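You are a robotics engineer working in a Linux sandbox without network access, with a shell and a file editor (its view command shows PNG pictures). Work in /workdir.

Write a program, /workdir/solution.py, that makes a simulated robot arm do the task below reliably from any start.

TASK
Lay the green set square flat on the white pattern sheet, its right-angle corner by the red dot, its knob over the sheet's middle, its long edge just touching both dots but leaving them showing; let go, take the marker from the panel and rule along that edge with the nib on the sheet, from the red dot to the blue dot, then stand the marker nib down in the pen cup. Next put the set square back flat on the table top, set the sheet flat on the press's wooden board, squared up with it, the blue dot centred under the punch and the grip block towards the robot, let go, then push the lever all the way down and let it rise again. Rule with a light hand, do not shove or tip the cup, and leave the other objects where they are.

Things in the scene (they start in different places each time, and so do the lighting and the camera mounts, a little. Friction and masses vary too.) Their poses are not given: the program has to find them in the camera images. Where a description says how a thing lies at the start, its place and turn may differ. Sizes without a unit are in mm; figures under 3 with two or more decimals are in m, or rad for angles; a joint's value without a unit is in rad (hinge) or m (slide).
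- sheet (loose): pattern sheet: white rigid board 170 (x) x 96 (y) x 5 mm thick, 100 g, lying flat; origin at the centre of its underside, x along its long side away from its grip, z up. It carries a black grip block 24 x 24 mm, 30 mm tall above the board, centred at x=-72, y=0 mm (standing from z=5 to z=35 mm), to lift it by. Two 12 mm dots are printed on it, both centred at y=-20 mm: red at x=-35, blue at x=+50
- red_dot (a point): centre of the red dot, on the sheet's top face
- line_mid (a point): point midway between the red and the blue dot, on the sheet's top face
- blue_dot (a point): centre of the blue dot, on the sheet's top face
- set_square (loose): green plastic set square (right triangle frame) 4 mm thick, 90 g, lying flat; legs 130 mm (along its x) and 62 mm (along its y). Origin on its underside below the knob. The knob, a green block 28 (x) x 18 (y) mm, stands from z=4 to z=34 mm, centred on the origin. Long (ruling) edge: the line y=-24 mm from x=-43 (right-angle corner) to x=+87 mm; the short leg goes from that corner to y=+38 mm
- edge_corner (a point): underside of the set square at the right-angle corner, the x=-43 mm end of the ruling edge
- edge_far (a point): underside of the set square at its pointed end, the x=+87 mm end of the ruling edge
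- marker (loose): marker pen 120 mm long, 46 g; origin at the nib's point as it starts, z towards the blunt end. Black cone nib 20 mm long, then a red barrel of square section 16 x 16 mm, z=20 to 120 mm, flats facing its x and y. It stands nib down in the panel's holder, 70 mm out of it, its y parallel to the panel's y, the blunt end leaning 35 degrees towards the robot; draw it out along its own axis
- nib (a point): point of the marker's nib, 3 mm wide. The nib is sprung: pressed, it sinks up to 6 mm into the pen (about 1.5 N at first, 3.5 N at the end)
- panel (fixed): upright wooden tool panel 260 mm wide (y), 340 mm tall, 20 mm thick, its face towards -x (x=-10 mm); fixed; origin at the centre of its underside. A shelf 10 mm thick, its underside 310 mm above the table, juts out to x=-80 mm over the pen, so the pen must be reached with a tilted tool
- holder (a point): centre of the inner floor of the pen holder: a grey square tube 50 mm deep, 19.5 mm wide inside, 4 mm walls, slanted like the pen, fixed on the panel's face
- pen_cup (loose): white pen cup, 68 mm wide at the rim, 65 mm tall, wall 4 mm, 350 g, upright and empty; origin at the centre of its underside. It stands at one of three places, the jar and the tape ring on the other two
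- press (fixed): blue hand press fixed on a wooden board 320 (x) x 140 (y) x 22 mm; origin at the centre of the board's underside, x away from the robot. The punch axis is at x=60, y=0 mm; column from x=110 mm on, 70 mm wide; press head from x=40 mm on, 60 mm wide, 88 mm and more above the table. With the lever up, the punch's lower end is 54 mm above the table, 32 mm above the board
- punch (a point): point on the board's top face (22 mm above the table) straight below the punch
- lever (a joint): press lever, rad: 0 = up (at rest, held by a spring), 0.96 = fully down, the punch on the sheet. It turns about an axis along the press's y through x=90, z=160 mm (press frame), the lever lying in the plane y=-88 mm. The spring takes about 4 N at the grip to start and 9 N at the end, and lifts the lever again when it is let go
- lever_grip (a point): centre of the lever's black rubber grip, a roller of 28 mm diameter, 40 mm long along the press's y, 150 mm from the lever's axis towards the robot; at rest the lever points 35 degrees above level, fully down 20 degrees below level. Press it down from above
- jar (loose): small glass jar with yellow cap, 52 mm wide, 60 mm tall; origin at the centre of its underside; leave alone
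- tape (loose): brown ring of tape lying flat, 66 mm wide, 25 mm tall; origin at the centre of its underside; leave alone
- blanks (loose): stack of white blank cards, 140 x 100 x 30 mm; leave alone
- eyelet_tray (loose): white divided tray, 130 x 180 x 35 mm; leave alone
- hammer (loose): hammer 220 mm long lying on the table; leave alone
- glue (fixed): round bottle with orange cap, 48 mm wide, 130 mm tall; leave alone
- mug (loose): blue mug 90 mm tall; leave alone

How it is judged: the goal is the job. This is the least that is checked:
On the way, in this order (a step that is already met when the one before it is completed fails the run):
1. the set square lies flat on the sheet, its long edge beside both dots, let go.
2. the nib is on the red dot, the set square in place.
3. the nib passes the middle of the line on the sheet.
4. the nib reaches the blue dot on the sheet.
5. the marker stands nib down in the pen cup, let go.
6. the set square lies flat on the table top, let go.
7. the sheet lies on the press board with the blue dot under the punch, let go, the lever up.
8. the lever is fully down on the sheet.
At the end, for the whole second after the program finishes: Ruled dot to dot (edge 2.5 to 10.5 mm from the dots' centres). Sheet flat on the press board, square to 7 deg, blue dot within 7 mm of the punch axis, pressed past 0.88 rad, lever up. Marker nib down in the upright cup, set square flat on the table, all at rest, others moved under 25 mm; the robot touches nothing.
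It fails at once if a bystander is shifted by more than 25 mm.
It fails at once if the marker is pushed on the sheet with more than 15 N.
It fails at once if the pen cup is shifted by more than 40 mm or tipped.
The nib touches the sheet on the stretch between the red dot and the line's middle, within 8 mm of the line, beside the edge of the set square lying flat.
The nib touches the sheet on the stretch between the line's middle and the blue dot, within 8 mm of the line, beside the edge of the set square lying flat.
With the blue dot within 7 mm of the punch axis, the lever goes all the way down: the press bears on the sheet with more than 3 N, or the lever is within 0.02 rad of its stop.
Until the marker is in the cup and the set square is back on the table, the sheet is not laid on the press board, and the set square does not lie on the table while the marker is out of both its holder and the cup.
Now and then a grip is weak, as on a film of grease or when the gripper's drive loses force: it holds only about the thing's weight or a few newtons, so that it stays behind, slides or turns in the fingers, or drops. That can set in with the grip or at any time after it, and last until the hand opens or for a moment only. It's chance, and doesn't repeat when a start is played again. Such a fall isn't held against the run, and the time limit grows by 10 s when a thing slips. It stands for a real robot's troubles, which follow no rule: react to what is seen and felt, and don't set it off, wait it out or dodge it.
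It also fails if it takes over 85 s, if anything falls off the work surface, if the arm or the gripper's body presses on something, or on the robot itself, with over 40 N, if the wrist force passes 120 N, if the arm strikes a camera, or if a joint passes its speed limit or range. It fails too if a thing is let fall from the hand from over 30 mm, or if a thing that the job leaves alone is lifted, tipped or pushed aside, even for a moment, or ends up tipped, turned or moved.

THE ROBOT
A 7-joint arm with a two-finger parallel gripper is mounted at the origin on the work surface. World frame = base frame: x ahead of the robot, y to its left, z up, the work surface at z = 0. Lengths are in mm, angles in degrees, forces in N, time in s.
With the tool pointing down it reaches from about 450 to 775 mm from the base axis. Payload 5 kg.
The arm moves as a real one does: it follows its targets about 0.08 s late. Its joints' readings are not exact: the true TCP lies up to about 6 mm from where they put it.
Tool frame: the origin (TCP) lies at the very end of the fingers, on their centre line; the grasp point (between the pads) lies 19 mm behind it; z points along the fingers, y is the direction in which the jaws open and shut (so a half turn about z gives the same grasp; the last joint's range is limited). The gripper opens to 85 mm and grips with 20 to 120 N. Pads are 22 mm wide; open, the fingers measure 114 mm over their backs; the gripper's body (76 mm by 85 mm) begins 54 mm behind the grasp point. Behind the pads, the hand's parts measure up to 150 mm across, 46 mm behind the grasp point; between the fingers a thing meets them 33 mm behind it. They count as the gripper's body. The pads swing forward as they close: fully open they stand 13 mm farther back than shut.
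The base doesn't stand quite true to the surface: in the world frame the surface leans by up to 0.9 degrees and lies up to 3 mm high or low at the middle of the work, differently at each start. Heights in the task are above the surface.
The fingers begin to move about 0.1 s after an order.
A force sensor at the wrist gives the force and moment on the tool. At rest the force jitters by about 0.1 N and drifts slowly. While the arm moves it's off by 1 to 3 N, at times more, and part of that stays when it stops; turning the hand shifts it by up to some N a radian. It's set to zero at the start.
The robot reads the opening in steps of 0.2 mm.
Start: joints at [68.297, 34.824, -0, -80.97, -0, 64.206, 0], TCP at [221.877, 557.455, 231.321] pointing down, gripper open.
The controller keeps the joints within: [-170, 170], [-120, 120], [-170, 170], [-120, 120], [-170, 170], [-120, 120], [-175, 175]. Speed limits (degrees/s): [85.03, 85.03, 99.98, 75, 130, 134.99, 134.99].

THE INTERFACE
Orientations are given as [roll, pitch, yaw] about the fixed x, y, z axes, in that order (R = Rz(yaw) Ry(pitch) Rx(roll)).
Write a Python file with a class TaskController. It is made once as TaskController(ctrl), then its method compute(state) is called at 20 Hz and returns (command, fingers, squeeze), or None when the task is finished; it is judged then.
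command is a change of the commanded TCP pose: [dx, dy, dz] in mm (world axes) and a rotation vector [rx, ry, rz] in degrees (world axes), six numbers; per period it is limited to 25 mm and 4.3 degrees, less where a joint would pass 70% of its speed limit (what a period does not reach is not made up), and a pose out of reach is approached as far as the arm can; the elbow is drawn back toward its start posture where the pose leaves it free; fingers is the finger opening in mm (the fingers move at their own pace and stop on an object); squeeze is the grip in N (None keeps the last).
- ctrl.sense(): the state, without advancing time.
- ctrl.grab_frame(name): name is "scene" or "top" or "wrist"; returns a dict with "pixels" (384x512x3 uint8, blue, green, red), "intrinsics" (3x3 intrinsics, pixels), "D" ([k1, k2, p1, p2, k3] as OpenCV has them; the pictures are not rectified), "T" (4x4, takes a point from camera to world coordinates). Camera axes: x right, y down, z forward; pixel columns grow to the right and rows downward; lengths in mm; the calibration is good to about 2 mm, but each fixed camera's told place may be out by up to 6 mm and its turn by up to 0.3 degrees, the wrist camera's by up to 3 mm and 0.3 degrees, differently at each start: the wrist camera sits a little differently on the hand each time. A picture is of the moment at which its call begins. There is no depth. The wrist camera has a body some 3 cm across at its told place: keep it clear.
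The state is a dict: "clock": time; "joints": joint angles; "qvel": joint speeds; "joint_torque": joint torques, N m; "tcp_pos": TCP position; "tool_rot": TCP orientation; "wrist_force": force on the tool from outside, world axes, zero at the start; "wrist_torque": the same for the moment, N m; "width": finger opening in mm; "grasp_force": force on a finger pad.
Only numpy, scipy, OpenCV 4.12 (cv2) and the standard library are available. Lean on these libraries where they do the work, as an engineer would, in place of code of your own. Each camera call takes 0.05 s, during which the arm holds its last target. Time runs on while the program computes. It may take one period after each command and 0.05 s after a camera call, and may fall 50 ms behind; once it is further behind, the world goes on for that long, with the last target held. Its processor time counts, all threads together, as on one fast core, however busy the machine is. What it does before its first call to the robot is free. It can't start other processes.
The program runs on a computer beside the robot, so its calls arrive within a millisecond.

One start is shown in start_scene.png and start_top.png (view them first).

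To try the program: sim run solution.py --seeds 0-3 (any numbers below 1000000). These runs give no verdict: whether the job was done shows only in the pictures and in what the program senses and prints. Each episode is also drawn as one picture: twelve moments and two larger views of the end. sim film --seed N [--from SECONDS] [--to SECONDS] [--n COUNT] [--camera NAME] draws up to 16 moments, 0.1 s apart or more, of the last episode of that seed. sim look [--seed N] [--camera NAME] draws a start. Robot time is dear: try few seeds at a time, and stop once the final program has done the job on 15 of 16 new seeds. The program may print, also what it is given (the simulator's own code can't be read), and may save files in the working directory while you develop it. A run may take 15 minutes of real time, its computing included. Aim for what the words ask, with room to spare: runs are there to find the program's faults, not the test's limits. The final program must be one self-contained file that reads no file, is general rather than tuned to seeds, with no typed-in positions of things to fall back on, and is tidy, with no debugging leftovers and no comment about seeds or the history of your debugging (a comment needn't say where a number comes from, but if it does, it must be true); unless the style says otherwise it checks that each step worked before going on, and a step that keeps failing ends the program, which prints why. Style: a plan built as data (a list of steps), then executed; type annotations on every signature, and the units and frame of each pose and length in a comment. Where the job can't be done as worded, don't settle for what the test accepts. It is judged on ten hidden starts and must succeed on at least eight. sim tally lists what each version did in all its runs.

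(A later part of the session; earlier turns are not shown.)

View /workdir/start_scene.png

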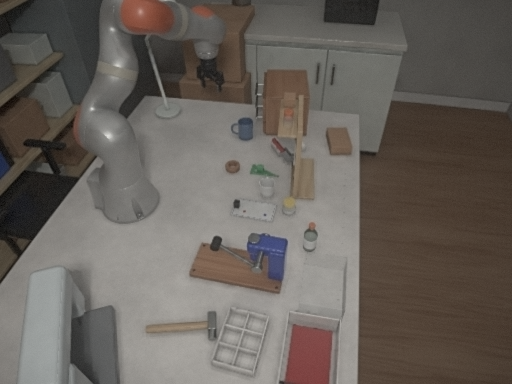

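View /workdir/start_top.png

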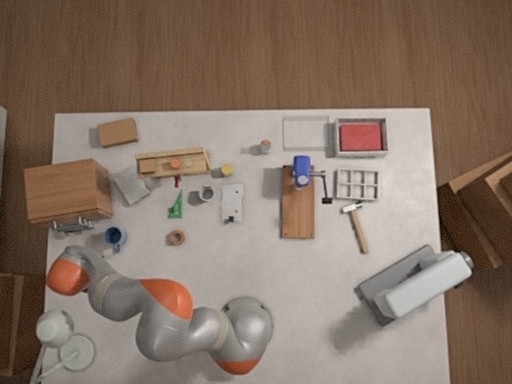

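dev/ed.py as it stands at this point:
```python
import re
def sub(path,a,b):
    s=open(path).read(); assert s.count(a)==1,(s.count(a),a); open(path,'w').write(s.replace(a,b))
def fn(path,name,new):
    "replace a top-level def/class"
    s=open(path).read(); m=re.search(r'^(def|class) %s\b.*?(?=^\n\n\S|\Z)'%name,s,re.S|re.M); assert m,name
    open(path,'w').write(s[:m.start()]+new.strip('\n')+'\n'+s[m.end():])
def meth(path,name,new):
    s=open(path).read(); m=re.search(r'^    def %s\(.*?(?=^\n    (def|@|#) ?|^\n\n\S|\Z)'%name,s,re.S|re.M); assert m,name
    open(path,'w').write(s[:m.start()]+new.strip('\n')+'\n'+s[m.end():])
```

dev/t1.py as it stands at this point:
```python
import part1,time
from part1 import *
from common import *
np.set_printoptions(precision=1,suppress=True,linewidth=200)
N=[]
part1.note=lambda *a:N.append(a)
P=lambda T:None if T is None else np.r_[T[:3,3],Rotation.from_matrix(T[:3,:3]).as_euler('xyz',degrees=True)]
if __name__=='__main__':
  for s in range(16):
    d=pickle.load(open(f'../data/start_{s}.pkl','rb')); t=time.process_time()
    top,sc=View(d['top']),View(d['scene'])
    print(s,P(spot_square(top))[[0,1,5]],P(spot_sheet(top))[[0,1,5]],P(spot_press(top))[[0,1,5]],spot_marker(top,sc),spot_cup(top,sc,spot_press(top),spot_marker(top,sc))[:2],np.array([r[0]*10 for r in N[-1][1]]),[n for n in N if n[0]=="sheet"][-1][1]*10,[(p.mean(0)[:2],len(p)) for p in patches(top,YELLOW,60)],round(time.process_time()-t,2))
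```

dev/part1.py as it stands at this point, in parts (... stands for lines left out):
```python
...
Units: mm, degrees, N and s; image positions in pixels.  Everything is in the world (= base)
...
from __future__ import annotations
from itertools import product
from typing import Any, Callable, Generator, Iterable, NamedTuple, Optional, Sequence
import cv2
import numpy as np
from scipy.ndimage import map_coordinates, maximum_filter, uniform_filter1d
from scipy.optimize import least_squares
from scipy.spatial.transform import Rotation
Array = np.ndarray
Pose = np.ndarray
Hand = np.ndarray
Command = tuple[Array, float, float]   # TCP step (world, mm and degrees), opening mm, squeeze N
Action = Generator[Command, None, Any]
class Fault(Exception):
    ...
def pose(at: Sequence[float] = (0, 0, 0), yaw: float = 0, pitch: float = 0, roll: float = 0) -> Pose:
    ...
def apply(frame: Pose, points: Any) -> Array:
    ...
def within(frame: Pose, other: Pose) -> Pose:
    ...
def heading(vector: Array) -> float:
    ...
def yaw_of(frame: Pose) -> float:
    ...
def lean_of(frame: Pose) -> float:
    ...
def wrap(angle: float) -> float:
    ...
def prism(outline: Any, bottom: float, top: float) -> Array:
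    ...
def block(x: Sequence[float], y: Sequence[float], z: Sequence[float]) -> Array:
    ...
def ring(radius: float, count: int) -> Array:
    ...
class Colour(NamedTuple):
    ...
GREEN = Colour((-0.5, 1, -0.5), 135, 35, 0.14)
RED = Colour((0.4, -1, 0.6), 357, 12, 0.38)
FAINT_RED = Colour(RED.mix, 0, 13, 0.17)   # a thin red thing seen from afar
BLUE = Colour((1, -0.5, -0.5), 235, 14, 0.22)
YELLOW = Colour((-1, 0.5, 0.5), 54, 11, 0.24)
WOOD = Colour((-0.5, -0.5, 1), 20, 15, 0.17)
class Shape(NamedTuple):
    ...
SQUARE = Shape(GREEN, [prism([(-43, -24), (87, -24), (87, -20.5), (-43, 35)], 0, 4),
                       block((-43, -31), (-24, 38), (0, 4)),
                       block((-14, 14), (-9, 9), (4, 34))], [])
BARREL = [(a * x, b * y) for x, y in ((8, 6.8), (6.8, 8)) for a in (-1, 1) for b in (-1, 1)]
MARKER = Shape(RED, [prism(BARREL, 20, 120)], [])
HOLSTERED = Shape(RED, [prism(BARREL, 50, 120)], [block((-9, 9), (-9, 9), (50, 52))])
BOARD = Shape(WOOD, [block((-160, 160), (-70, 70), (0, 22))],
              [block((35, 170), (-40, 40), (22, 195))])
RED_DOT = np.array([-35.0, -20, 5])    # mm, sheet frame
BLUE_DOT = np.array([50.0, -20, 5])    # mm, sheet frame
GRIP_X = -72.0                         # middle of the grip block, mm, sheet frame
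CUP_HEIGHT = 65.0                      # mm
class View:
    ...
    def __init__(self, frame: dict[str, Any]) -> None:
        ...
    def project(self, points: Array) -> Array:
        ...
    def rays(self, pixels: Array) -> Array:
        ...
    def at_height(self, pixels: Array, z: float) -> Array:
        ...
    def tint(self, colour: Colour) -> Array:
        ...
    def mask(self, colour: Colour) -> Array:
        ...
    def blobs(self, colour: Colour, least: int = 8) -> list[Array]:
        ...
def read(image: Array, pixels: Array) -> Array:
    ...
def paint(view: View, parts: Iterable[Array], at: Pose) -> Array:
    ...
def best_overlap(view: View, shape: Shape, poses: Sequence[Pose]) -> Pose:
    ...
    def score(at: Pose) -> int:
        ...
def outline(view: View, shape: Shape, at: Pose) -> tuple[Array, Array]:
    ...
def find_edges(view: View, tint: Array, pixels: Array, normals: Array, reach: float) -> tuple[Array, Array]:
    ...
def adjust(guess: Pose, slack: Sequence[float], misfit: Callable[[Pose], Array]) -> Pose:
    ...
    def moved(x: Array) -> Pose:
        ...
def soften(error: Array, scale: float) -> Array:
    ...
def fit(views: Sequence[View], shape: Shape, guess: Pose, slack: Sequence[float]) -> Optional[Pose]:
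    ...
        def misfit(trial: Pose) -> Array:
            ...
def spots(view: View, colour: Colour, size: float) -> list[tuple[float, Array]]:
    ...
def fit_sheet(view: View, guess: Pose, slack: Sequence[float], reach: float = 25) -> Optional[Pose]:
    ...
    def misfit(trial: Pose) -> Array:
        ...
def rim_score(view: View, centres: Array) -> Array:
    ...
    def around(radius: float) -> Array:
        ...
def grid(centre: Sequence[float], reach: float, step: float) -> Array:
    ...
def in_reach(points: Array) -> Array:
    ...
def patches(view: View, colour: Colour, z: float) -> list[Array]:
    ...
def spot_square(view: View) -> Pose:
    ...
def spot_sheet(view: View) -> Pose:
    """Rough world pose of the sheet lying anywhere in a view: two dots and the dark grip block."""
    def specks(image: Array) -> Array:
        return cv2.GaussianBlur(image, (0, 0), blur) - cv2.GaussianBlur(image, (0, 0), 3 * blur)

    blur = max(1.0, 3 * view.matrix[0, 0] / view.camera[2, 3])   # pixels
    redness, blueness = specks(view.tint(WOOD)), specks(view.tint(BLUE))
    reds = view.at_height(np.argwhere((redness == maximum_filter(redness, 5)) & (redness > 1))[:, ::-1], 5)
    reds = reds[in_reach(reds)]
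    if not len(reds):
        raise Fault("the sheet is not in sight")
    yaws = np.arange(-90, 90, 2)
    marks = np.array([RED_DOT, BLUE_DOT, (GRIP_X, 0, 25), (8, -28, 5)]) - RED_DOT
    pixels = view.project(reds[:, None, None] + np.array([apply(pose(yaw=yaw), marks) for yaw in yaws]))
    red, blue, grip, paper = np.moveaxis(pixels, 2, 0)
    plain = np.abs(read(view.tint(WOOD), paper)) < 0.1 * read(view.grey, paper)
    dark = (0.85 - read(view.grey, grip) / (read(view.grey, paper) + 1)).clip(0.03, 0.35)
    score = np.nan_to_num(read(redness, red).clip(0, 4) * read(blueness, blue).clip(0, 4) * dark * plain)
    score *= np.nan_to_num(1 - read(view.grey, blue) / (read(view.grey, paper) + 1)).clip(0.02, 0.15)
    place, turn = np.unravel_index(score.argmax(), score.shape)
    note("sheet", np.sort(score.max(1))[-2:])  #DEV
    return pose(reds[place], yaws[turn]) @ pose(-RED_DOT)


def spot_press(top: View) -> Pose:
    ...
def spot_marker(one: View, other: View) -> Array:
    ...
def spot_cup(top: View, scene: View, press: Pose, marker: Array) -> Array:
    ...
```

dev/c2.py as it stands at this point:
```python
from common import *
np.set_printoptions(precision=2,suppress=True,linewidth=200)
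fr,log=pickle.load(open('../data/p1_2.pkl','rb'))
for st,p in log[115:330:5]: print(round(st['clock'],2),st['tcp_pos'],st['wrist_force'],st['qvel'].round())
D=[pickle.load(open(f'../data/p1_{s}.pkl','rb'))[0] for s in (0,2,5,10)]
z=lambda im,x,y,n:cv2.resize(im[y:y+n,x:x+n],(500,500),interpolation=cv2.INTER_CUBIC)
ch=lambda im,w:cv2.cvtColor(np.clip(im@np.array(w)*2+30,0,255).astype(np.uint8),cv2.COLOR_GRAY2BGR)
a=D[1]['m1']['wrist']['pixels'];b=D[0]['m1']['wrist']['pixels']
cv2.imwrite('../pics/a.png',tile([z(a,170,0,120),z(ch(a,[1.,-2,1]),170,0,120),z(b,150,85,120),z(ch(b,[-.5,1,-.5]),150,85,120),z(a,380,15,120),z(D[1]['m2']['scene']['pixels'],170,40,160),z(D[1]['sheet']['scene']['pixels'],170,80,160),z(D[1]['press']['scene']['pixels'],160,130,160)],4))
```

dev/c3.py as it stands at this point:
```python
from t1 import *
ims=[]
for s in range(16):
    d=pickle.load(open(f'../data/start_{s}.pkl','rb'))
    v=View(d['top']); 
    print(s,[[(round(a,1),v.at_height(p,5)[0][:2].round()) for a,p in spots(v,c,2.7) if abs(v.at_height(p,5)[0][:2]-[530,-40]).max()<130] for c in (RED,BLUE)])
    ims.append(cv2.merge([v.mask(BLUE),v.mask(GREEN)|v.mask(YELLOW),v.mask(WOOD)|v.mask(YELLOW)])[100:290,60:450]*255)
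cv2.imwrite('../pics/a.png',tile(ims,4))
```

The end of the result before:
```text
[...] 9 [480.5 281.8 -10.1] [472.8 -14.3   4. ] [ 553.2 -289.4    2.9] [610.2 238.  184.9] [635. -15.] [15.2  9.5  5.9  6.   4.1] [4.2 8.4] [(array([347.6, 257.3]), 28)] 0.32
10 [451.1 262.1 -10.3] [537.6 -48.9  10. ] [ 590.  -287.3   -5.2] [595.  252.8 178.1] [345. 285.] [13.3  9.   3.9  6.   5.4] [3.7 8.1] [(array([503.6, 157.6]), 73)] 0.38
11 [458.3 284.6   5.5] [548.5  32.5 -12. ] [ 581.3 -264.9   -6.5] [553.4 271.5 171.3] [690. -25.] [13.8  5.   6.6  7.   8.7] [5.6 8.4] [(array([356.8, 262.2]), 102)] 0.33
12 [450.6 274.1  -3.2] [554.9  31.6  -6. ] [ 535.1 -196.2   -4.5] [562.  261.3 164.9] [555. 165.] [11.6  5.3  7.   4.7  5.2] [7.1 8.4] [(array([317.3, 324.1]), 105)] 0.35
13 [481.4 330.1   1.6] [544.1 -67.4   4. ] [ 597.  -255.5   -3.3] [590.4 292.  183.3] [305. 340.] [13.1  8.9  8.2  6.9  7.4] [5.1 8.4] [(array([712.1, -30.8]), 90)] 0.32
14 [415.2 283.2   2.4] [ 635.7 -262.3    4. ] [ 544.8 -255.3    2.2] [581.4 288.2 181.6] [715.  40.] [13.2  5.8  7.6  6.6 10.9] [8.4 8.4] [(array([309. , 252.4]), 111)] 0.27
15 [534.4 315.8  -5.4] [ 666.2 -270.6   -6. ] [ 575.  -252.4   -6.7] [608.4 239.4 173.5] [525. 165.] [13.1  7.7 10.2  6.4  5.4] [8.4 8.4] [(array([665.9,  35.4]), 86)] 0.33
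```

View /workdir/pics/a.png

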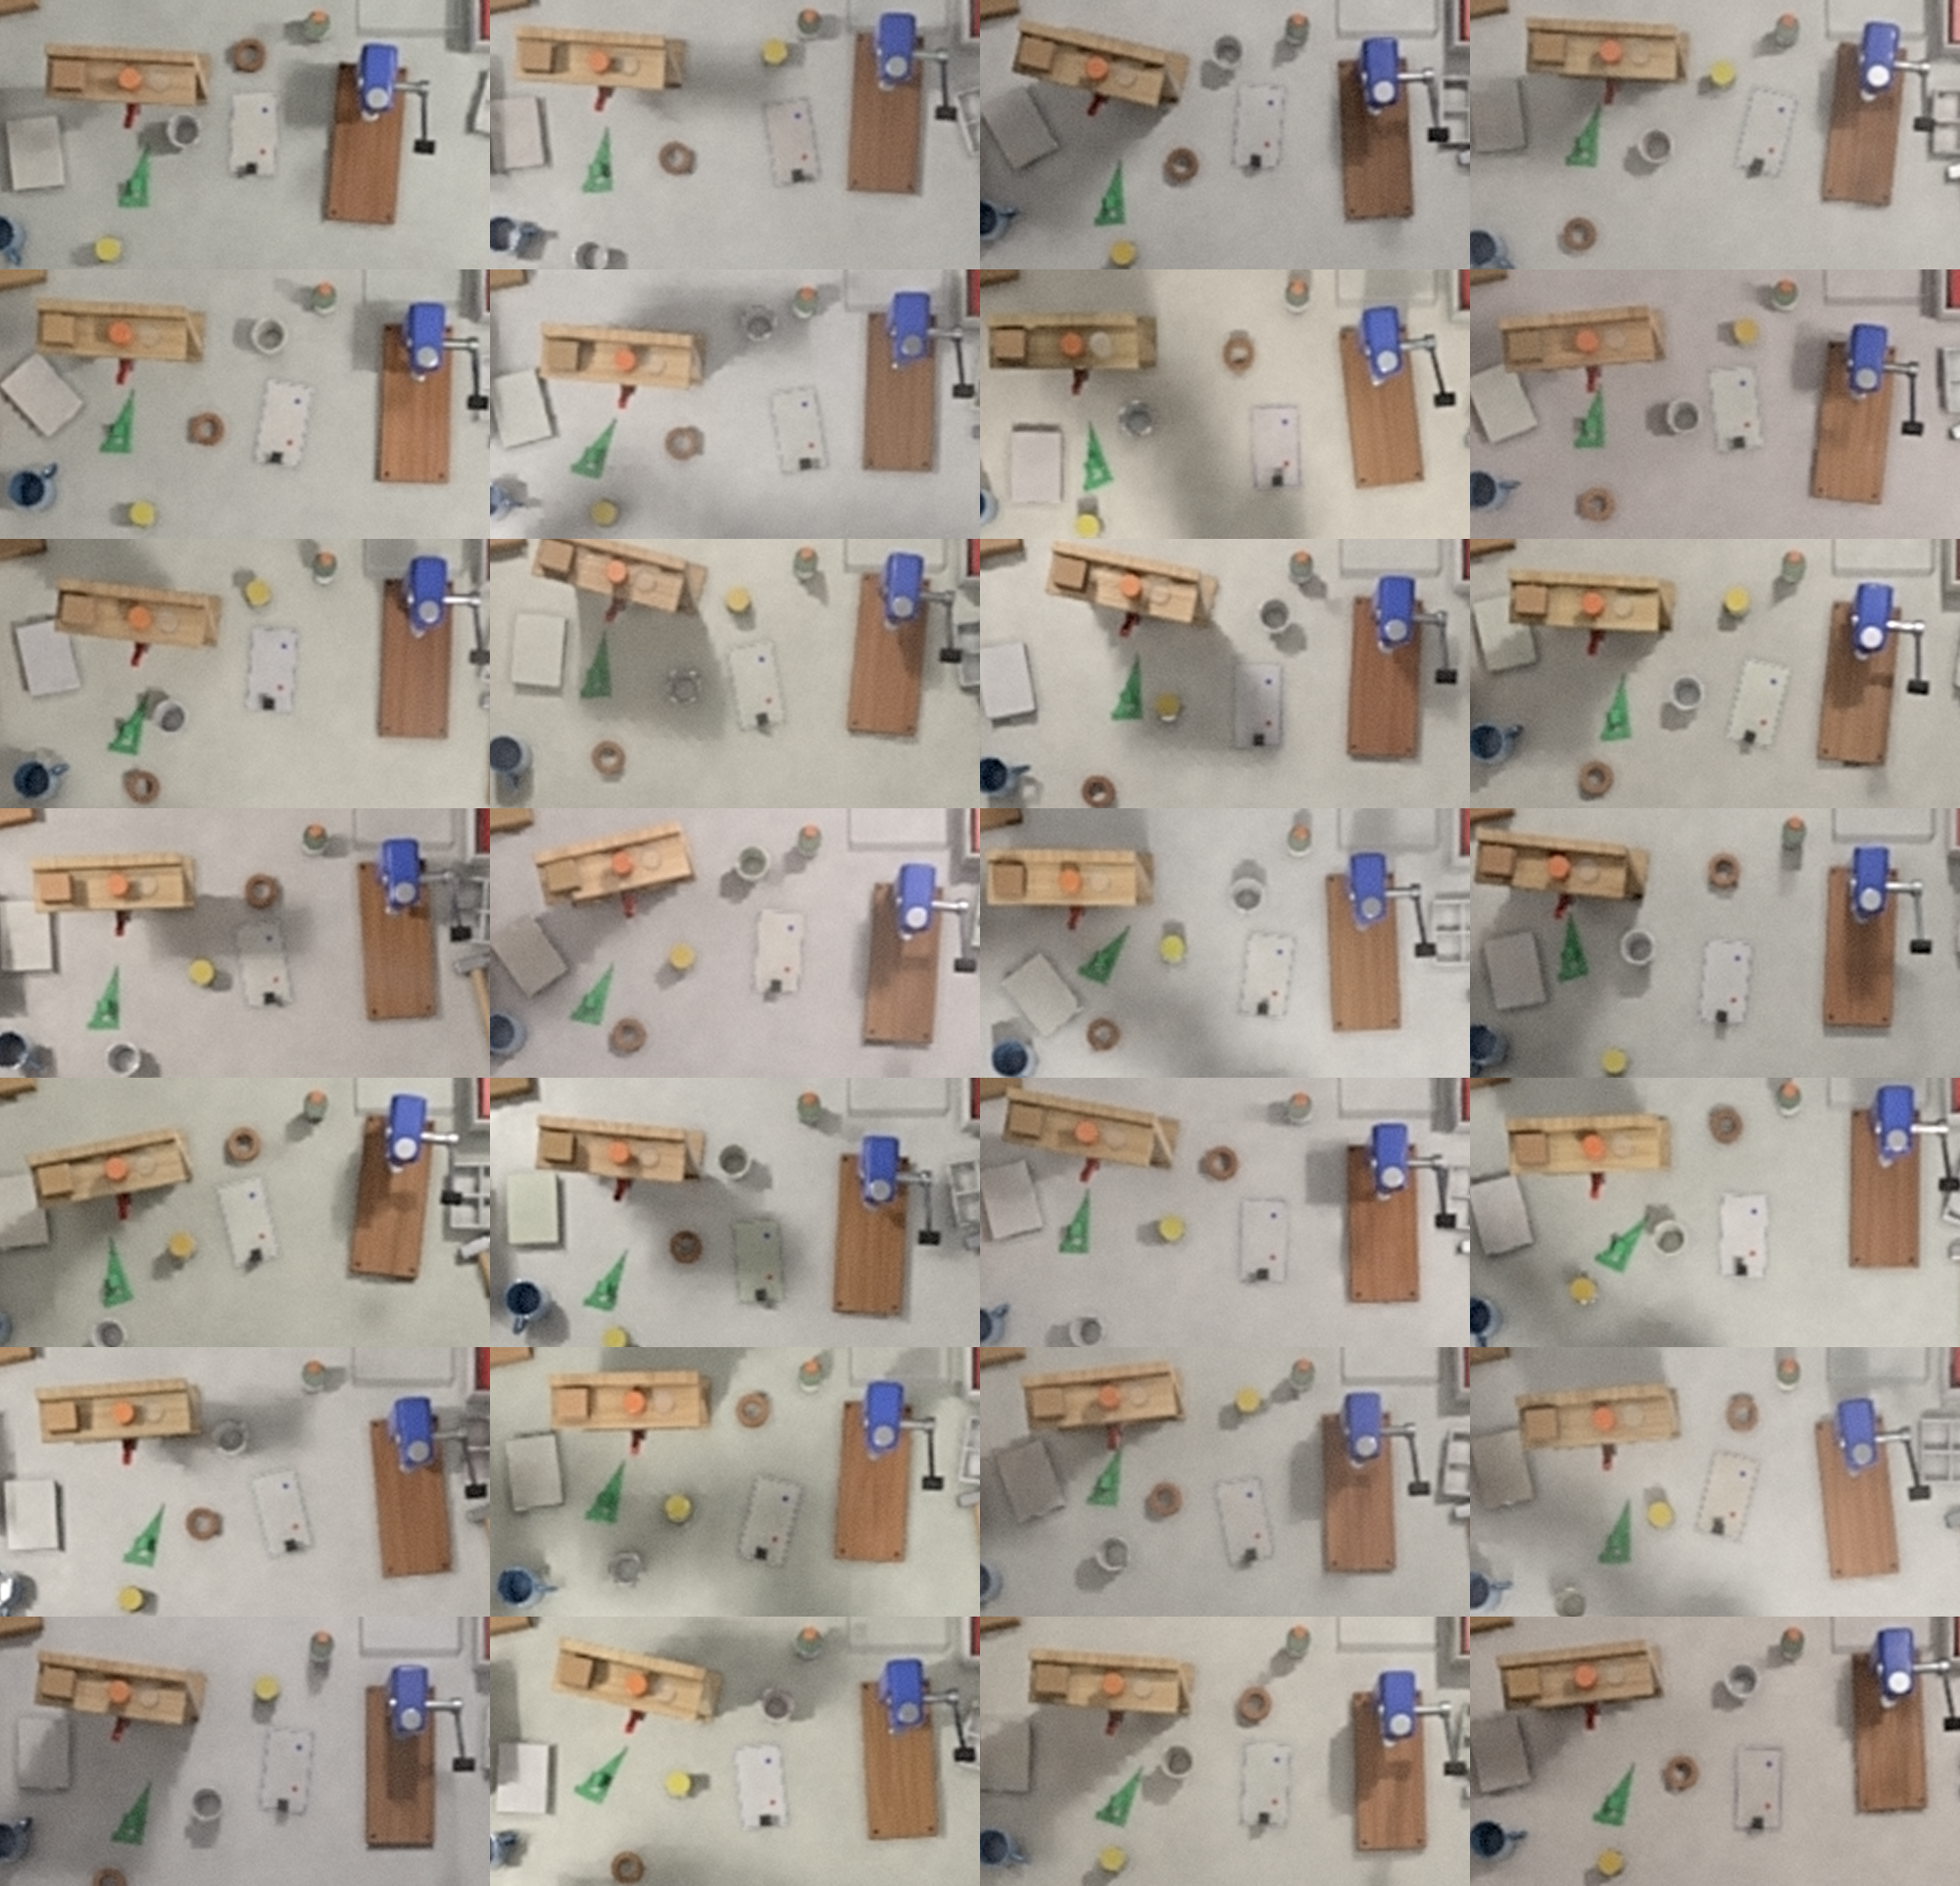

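```bash
cd /workdir/dev; python3 - <<'E'
from ed import *
p='part1.py'
s=open(p).read(); a=s.index("    marks = np.array([RED_DOT"); b=s.index("    place, turn =")
s=s[:a]+'''    blank = [(8, -28, 5), (-35, 20, 5), (8, 20, 5), (60, 20, 5)]   # mm, sheet frame
    marks = np.array([RED_DOT, BLUE_DOT, (GRIP_X, 0, 25), *blank]) - RED_DOT
    pixels = view.project(reds[:, None, None] + np.array([apply(pose(yaw=yaw), marks) for yaw in yaws]))
    red, blue, grip, *paper = np.moveaxis(pixels, 2, 0)
    white = read(view.grey, np.array(paper)).mean(0) + 1
    score = (read(redness, red).clip(0, 4) * read(blueness, blue).clip(0, 4)
             * (1 - read(view.grey, blue) / white).clip(0.02, 0.15)
             * (0.85 - read(view.grey, grip) / white).clip(0.03, 0.35)
             * (np.abs(read(view.tint(WOOD), np.array(paper))).max(0) < 0.1 * white))
    score = np.nan_to_num(score)
'''+s[b:]
open(p,'w').write(s)
sub('t1.py','range(16)','range(12,40)')
E
python3 t1.py
cat > draw.py <<'E'
from part1 import *
def draw(v,shape,at,size=400,k=4):
    im=cv2.resize(v.image.clip(0,255).astype(np.uint8),None,fx=k,fy=k,interpolation=cv2.INTER_CUBIC)
    pts,n=outline(v,shape,at); px=(v.project(apply(at,pts))+.5)*k-.5
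    for p in px: cv2.circle(im,tuple(np.rint(p).astype(int)),1,(0,255,255),-1)
    if not len(px): return cv2.resize(im,(size,size))
    c=(px.min(0)+px.max(0))/2; r=int(np.ptp(px,axis=0).max()+80)
    return cv2.resize(cv2.getRectSubPix(im,(r,r),tuple(c)),(size,size),interpolation=cv2.INTER_AREA)
E
cat > t2.py <<'E'
from t1 import *
from draw import draw
ims=[]
for s in (0,2,5,10):
    d=pickle.load(open(f'../data/p1_{s}.pkl','rb'))[0]
    top,sc=View(d['start']['top']),View(d['start']['scene']); W={k:View(d[k]['wrist']) for k in d}
    m=spot_marker(sc,W['m1']); print(s,spot_marker(top,sc),m)
    g=best_overlap(W['m1'],HOLSTERED,[pose(m,y,-35)@pose((0,0,-90)) for y in range(-30,31,5)])
    a=fit([W['m1']],HOLSTERED,g,(10,10,10,5,2,5)); print(' one',P(a),N[-1][-2:])
    t=time.process_time();b=fit([W['m1'],W['m2']],HOLSTERED,a,(10,10,10,3,3,3)); print(' two',P(b),N[-1][-2:],time.process_time()-t, apply(a,(0,0,120)),apply(b,(0,0,120)))
    ims+=[draw(W['m1'],HOLSTERED,b),draw(W['m2'],HOLSTERED,b)]
    # shelf underside edge
    v=W['m2']; F=pose((*b[:2,3],0),yaw_of(b))
    e={0:[(130,70),(330,60)],2:[(130,70),(330,80)],5:[(130,53),(330,58)],10:[(130,52),(330,38)]}[s]
    print(' shelf',apply(np.linalg.inv(F),v.at_height(np.array(e),310)), apply(np.linalg.inv(F),v.at_height(np.array({0:(485,60),2:(508,118),5:(487,72),10:(458,37)}[s]),310)))
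    q=spot_square(top); q1=fit([W['m1']],SQUARE,q,(15,15,6,.5,.5,5)); print(' sq',P(q),P(q1),N[-1][-2:],P(spot_square(W['m1'])))
    q2=fit([W['mid']],SQUARE,q1,(5,5,5,.5,.5,3)); print('   ',P(q2)); ims.append(draw(W['m1'],SQUARE,q1))
    h=spot_sheet(top); print(' sheet',P(h),[P(fit_sheet(W[k],h,(20,20,8,.3,.3,8))) for k in('mid','sheet','press')])
    p=spot_press(top); p1=fit([W['press']],BOARD,p,(15,15,6,.5,.5,3)); print(' press',P(p),P(p1),N[-1][-2:]); ims.append(draw(W['press'],BOARD,N[-1][3]))
    im=W['press'].image.clip(0,255).astype(np.uint8).copy()
    for z in(22,54,88): cv2.circle(im,tuple(W['press'].project(apply(p1,(60,0,z))).round().astype(int)),1,(0,255,255),-1)
    ims.append(cv2.resize(im[:160,220:380],(400,400)))
cv2.imwrite('../pics/a.png',tile(ims,5))
E
python3 t2.py
```

View /workdir/pics/a.png

```text
12 [450.6 274.1  -3.2] [554.9  31.6  -6. ] [ 535.1 -196.2   -4.5] [562.  261.3 164.9] [555. 165.] [11.6  5.3  7.   4.7  5.2] [1.9 8.4] [(array([317.3, 324.1]), 105)] 0.4
13 [481.4 330.1   1.6] [544.1 -67.4   4. ] [ 597.  -255.5   -3.3] [590.4 292.  183.3] [305. 340.] [13.1  8.9  8.2  6.9  7.4] [1.4 8.4] [(array([712.1, -30.8]), 90)] 0.35
14 [415.2 283.2   2.4] [570.9 -19.4  -8. ] [ 544.8 -255.3    2.2] [581.4 288.2 181.6] [715.  40.] [13.2  5.8  7.6  6.6 10.9] [2.7 8.4] [(array([309. , 252.4]), 111)] 0.33
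15 [534.4 315.8  -5.4] [561.8 -55.6 -14. ] [ 575.  -252.4   -6.7] [608.4 239.4 173.5] [525. 165.] [13.1  7.7 10.2  6.4  5.4] [1.1 8.4] [(array([665.9,  35.4]), 86)] 0.4
16 [498.9 307.2  -4.6] [516.2 -30.2 -12. ] [ 554.2 -296.3   -1.6] [590.7 272.  183.6] [685.  -5.] [14.9  5.1 10.6  7.5  4.8] [1.1 8.4] [(array([327.9, 255.7]), 105)] 0.47
17 [449.4 341.5 -18.1] [502.2 -81.8   8. ] [ 578.8 -284.7   -1.9] [545.5 253.7 169.7] [705.   0.] [11.   7.6  4.6  7.3  6.3] [0.9 8.4] [(array([331.6, 309.8]), 77)] 0.39
18 [429.4 317.2  19.7] [468.4 -54.1   0. ] [ 550.  -266.8    6.2] [562.9 326.1 166.6] [515. 225.] [9.3 5.5 5.7 4.5 6. ] [4.4 8.4] [(array([307.4, 321. ]), 95)] 0.28
19 [510.3 302.2   2.4] [547.8   6.3   4. ] [ 516.1 -231.1   -6.6] [567.  269.7 181. ] [520. 105.] [13.7  5.8  7.8  4.2  4.5] [3.1 8.4] [(array([691.1, -11.3]), 88)] 0.29
20 [434.9 286.9 -11.1] [564.5  -7.   -6. ] [ 583.9 -295.9   -2.5] [566.4 250.1 173.5] [455. 195.] [13.2 12.   6.2  4.8  5.1] [4.4 8.4] [(array([707.9,  26.9]), 89)] 0.43
21 [550.8 333.8   2.3] [532.6   4.5   8. ] [ 591.2 -261.3   -5.6] [641.8 274.3 181.2] [520. 150.] [ 6.5 10.5  9.7  7.5  6.8] [1.  8.4] [(array([688.8,  49.2]), 27)] 0.26
22 [505.2 247.8   1. ] [488.8 -18.4  -2. ] [ 546.8 -274.3   -2.6] [614.9 224.3 176.5] [665. -50.] [14.5  6.5  6.2  7.6  4.2] [1.8 8.4] [(array([484.2, 162.9]), 91)] 0.33
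23 [463.8 253.    3.9] [496.9 -39.5 -16. ] [ 532.1 -241.    -6.3] [582.4 272.1 184.5] [510. 105.] [14.8  6.8  6.6  7.3  7.2] [2.4 8.4] [(array([689.4,   8.5]), 90)] 0.34
24 [422.6 335.   -1.8] [512.3  13.6   8. ] [ 560.  -258.2    3.6] [558.2 279.9 169.6] [315. 295.] [14.1  8.   5.9  8.7  8.1] [2.3 6.3] [(array([488.6, 131.7]), 112)] 0.3
25 [434.1 342.3 -14.6] [537.2 -41.1  -6. ] [ 515.4 -291.2   -4.5] [605.5 244.6 163.8] [710.  15.] [14.9  5.4  5.2  6.2  5.9] [2.2 8.4] [(array([518. , 156.1]), 83)] 0.21
26 [518.6 302.2 -25.4] [488.5 -37.4  -8. ] [ 536.3 -230.     2.3] [579.6 331.6 169.8] [635.   5.] [14.2  3.1  4.1  7.6  4.4] [1.8 8.4] [(array([539.9, 153.8]), 91)] 0.23
27 [526.7 345.4  14.6] [478.8  27.2 -10. ] [ 544.7 -244.    -2.3] [590.3 330.7 188.2] [540. 200.] [15.3  6.1  4.4  8.9 10.1] [3.2 8.4] [(array([308. , 248.9]), 98)] 0.41
28 [411.3 317.4  17.7] [535.  41.  12.] [ 588.7 -248.4   -6.6] [536.7 273.6 174.9] [305. 315.] [11.7  7.7  6.3  5.2  6.4] [1.  8.4] [] 0.3
29 [400.1 315.4 -15.5] [459.5   1.9   2. ] [ 507.1 -225.3   -3. ] [579.8 263.5 156.8] [650.  55.] [16.9  6.2  5.7  6.6  6.4] [4.5 8.4] [(array([293. , 285.4]), 111)] 0.33
30 [515.8 354.8  -3.3] [500.8 -30.2  -4. ] [ 531.4 -269.9    0.9] [611.2 303.1 164.8] [310. 320.] [9.6 5.8 8.4 5.  5. ] [1.2 8.4] [(array([514.6, 157. ]), 93)] 0.4
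31 [481.2 245.9 -26.9] [509.1  -9.5  -4. ] [ 602.1 -294.5   -0.9] [562.  262.5 189.2] [490. 135.] [15.2  6.1  5.8  7.2  9.2] [1.3 8.4] [(array([393.2, 312.9]), 102)] 0.39
32 [428.5 256.9 -13.1] [495.1 -24.7  10. ] [ 524.1 -286.7    4.8] [578.7 264.3 168.7] [630.  80.] [12.6  9.2  9.1  4.1  9.2] [0.4 8.4] [(array([313.1, 272.3]), 110)] 0.4
33 [517.5 314.2 -10.3] [475.1 -18.1 -14. ] [ 553.2 -231.    -3.6] [604.1 231.6 174.6] [370. 265.] [8.9 7.6 7.  4.4 3.7] [3.8 8.4] [(array([496.9, 162.1]), 109)] 0.39
34 [550.6 293.1  -6.3] [478.4   9.4   8. ] [ 530.2 -220.2    1.5] [608.6 252.9 183. ] [ 760. -105.] [10.9  6.9 11.7  7.5  6.2] [1.7 8.4] [(array([706.8,   5.4]), 86)] 0.43
35 [432.9 250.6  -1.2] [526.8  24.6 -16. ] [ 521.2 -237.7    6. ] [569.4 247.4 165.5] [300. 330.] [10.   6.5  6.2  5.   4. ] [1.1 8.4] [(array([482.9, 158.4]), 97)] 0.38
36 [410.8 281.1 -10.2] [517.6 -35.5 -10. ] [ 526.7 -264.4   -0.5] [572.9 284.8 177.1] [445. 125.] [13.9  6.8  6.3 11.1  4.7] [2.  8.4] [(array([669.7,   8.2]), 88)] 0.45
37 [495.7 330.2 -27.7] [487.4  -3.    2. ] [ 537.  -283.2    2.9] [586.9 244.8 158.1] [635. -30.] [13.   8.9  6.2  5.9  8.9] [4.1 8.4] [(array([482.2, 158.9]), 97)] 0.24
38 [448.8 268.1 -19.2] [488.7 -34.3  -6. ] [ 513.1 -282.9    1.2] [571.9 258.8 163. ] [525. 140.] [12.3  8.7  4.8  5.1  7.4] [2.4 8.4] [(array([330.1, 274.7]), 94)] 0.32
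39 [448.6 256.7 -13.1] [480.3 -40.1  -6. ] [ 591.9 -302.9    1.8] [593.2 275.5 184. ] [690. -10.] [14.6  5.2  5.5 10.   6.1] [1.9 8.4] [(array([323.7, 257.2]), 107)] 0.42
0 [605.8 245.2 196.4] [600.1 251.  189.1]
 one [654.6 255.8 111.3   1.4 -36.5   3.7] (np.int64(43), 46)
 two [660.6 255.6 111.3   1.6 -39.6   2.5] (np.int64(78), 81) 0.017679669999999925 [583.5 248.3 207.7] [584.4 248.9 203.7]
 shelf [[-49.4  32.3 310. ]
 [-47.5 -63.2 310. ]] [[ -46.5 -145.3  310. ]]
 sq [556.9 284.5   0.2  -0.    0.   -7.2] [548.5 284.4   6.2   0.1   0.1  -5.6] (np.int64(89), 109) [548.4 284.6   5.2   0.1   0.1  -5.5]
    [549.6 287.9   3.2   0.4   0.5  -5.4]
 sheet [529.7 -56.8   0.    0.    0.    6. ] [array([522.9, -52.1,   5.2,  -0. ,   0. ,   8.5]), array([524.2, -52.9,   6.6,  -0. ,   0. ,   8.5]), array([525.2, -53.7,   7.3,  -0. ,  -0. ,   8.6])]
 press [ 516.3 -242.1    0.     0.     0.     6. ] [ 513.8 -241.3    2.     0.4   -0.     6.3] (np.int64(81), 100)
2 [611.5 257.9 185.3] [604.7 265.4 176.4]
 one [654.8 264.7  89.8   3.5 -34.2  -8.9] (np.int64(24), 43)
 two [651.7 259.2 103.2   2.8 -34.2 -10.2] (np.int64(51), 78) 0.04146132999999996 [587.1 267.9 188.9] [584.4 265.3 202.4]
 shelf [[-41.8  29.5 310. ]
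 [-32.3 -63.9 310. ]] [[ -37.5 -146.1  310. ]]
 sq [464.3 326.9   0.2  -0.   -0.    6.2] [452.  327.6   3.2  -0.1   0.    7.9] (np.int64(92), 102) [451.5 327.8   1.8  -0.    0.    8. ]
    [452.2 330.3  -0.5   0.3   0.1   8.6]
 sheet [546.1 -73.1   0.    0.    0.    4. ] [array([535.7, -70.1,   1.9,  -0. ,   0. ,   3.1]), array([537.4, -70.8,   1.8,  -0. ,   0. ,   3.1]), array([539.3, -71.5,   2. ,  -0. ,   0. ,   3.4])]
 press [ 552.7 -290.5   -0.    -0.    -0.     6.5] [ 543.3 -289.6   -3.     0.3   -0.2    6.3] (np.int64(84), 101)
5 [561.1 297.8 186.6] [561.  302.8 184. ]
 one [620.5 302.8 101.6   0.5 -36.2  -3. ] (np.int64(32), 46)
 two [626.1 299.7 106.3   0.1 -39.8  -4.4] (np.int64(54), 76) 0.04778622000000032 [549.7 305.4 198.4] [549.6 305.4 198.5]
 shelf [[-50.9  33.3 310. ]
 [-47.9 -64.8 310. ]] [[ -47.5 -144.2  310. ]]
 sq [434.6 353.8   0.2  -0.    0.    1.4] [435.7 355.5   6.1   0.    0.1   3. ] (np.int64(87), 104) [435.2 355.8   4.7   0.1   0.1   3. ]
    [435.5 358.8   1.2   0.3   0.    3.6]
 sheet [508.3 -57.9   0.    0.    0.    8. ] [array([510.9, -53.1,   0.4,  -0. ,   0. ,  11. ]), array([512.6, -53.7,   0.9,  -0. ,   0. ,  11. ]), array([514.5, -54.3,   1.4,  -0. ,  -0. ,  11.3])]
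 press [ 583.8 -260.9   -0.    -0.     0.    -3. ] [ 589.3 -258.4   -4.7    0.3   -0.    -3.3] (np.int64(85), 98)
10 [595.2 252.6 179. ] [596.7 256.3 175.7]
 one [649.1 261.3 107.2   0.4 -38.4   7. ] (np.int64(39), 43)
 two [649.5 261.4 106.6   1.1 -38.4   5.9] (np.int64(54), 67) 0.021599210000000202 [575.3 251.4 201.3] [575.5 251.5 200.6]
 shelf [[-45.3  33.9 310. ]
 [-46.  -66.8 310. ]] [[ -48.1 -137.8  310. ]]
 sq [451.1 262.    0.2  -0.   -0.  -10.1] [448.3 263.2   4.    0.    0.   -7.6] (np.int64(89), 100) [447.9 263.3   2.5   0.    0.   -7.5]
    [448.6 264.5   3.2   0.3   0.   -7.7]
 sheet [537.6 -48.9   0.    0.    0.   10. ] [array([539.4, -46.1,   2.3,  -0. ,   0. ,   9.6]), array([540.8, -47.1,   2.8,  -0. ,   0. ,   9.3]), array([542.3, -47.5,   4.6,  -0. ,   0. ,   9.1])]
 press [ 590.2 -287.3   -0.    -0.     0.    -5.1] [ 592.2 -284.7   -2.5    0.3    0.2   -5. ] (np.int64(84), 96)
```

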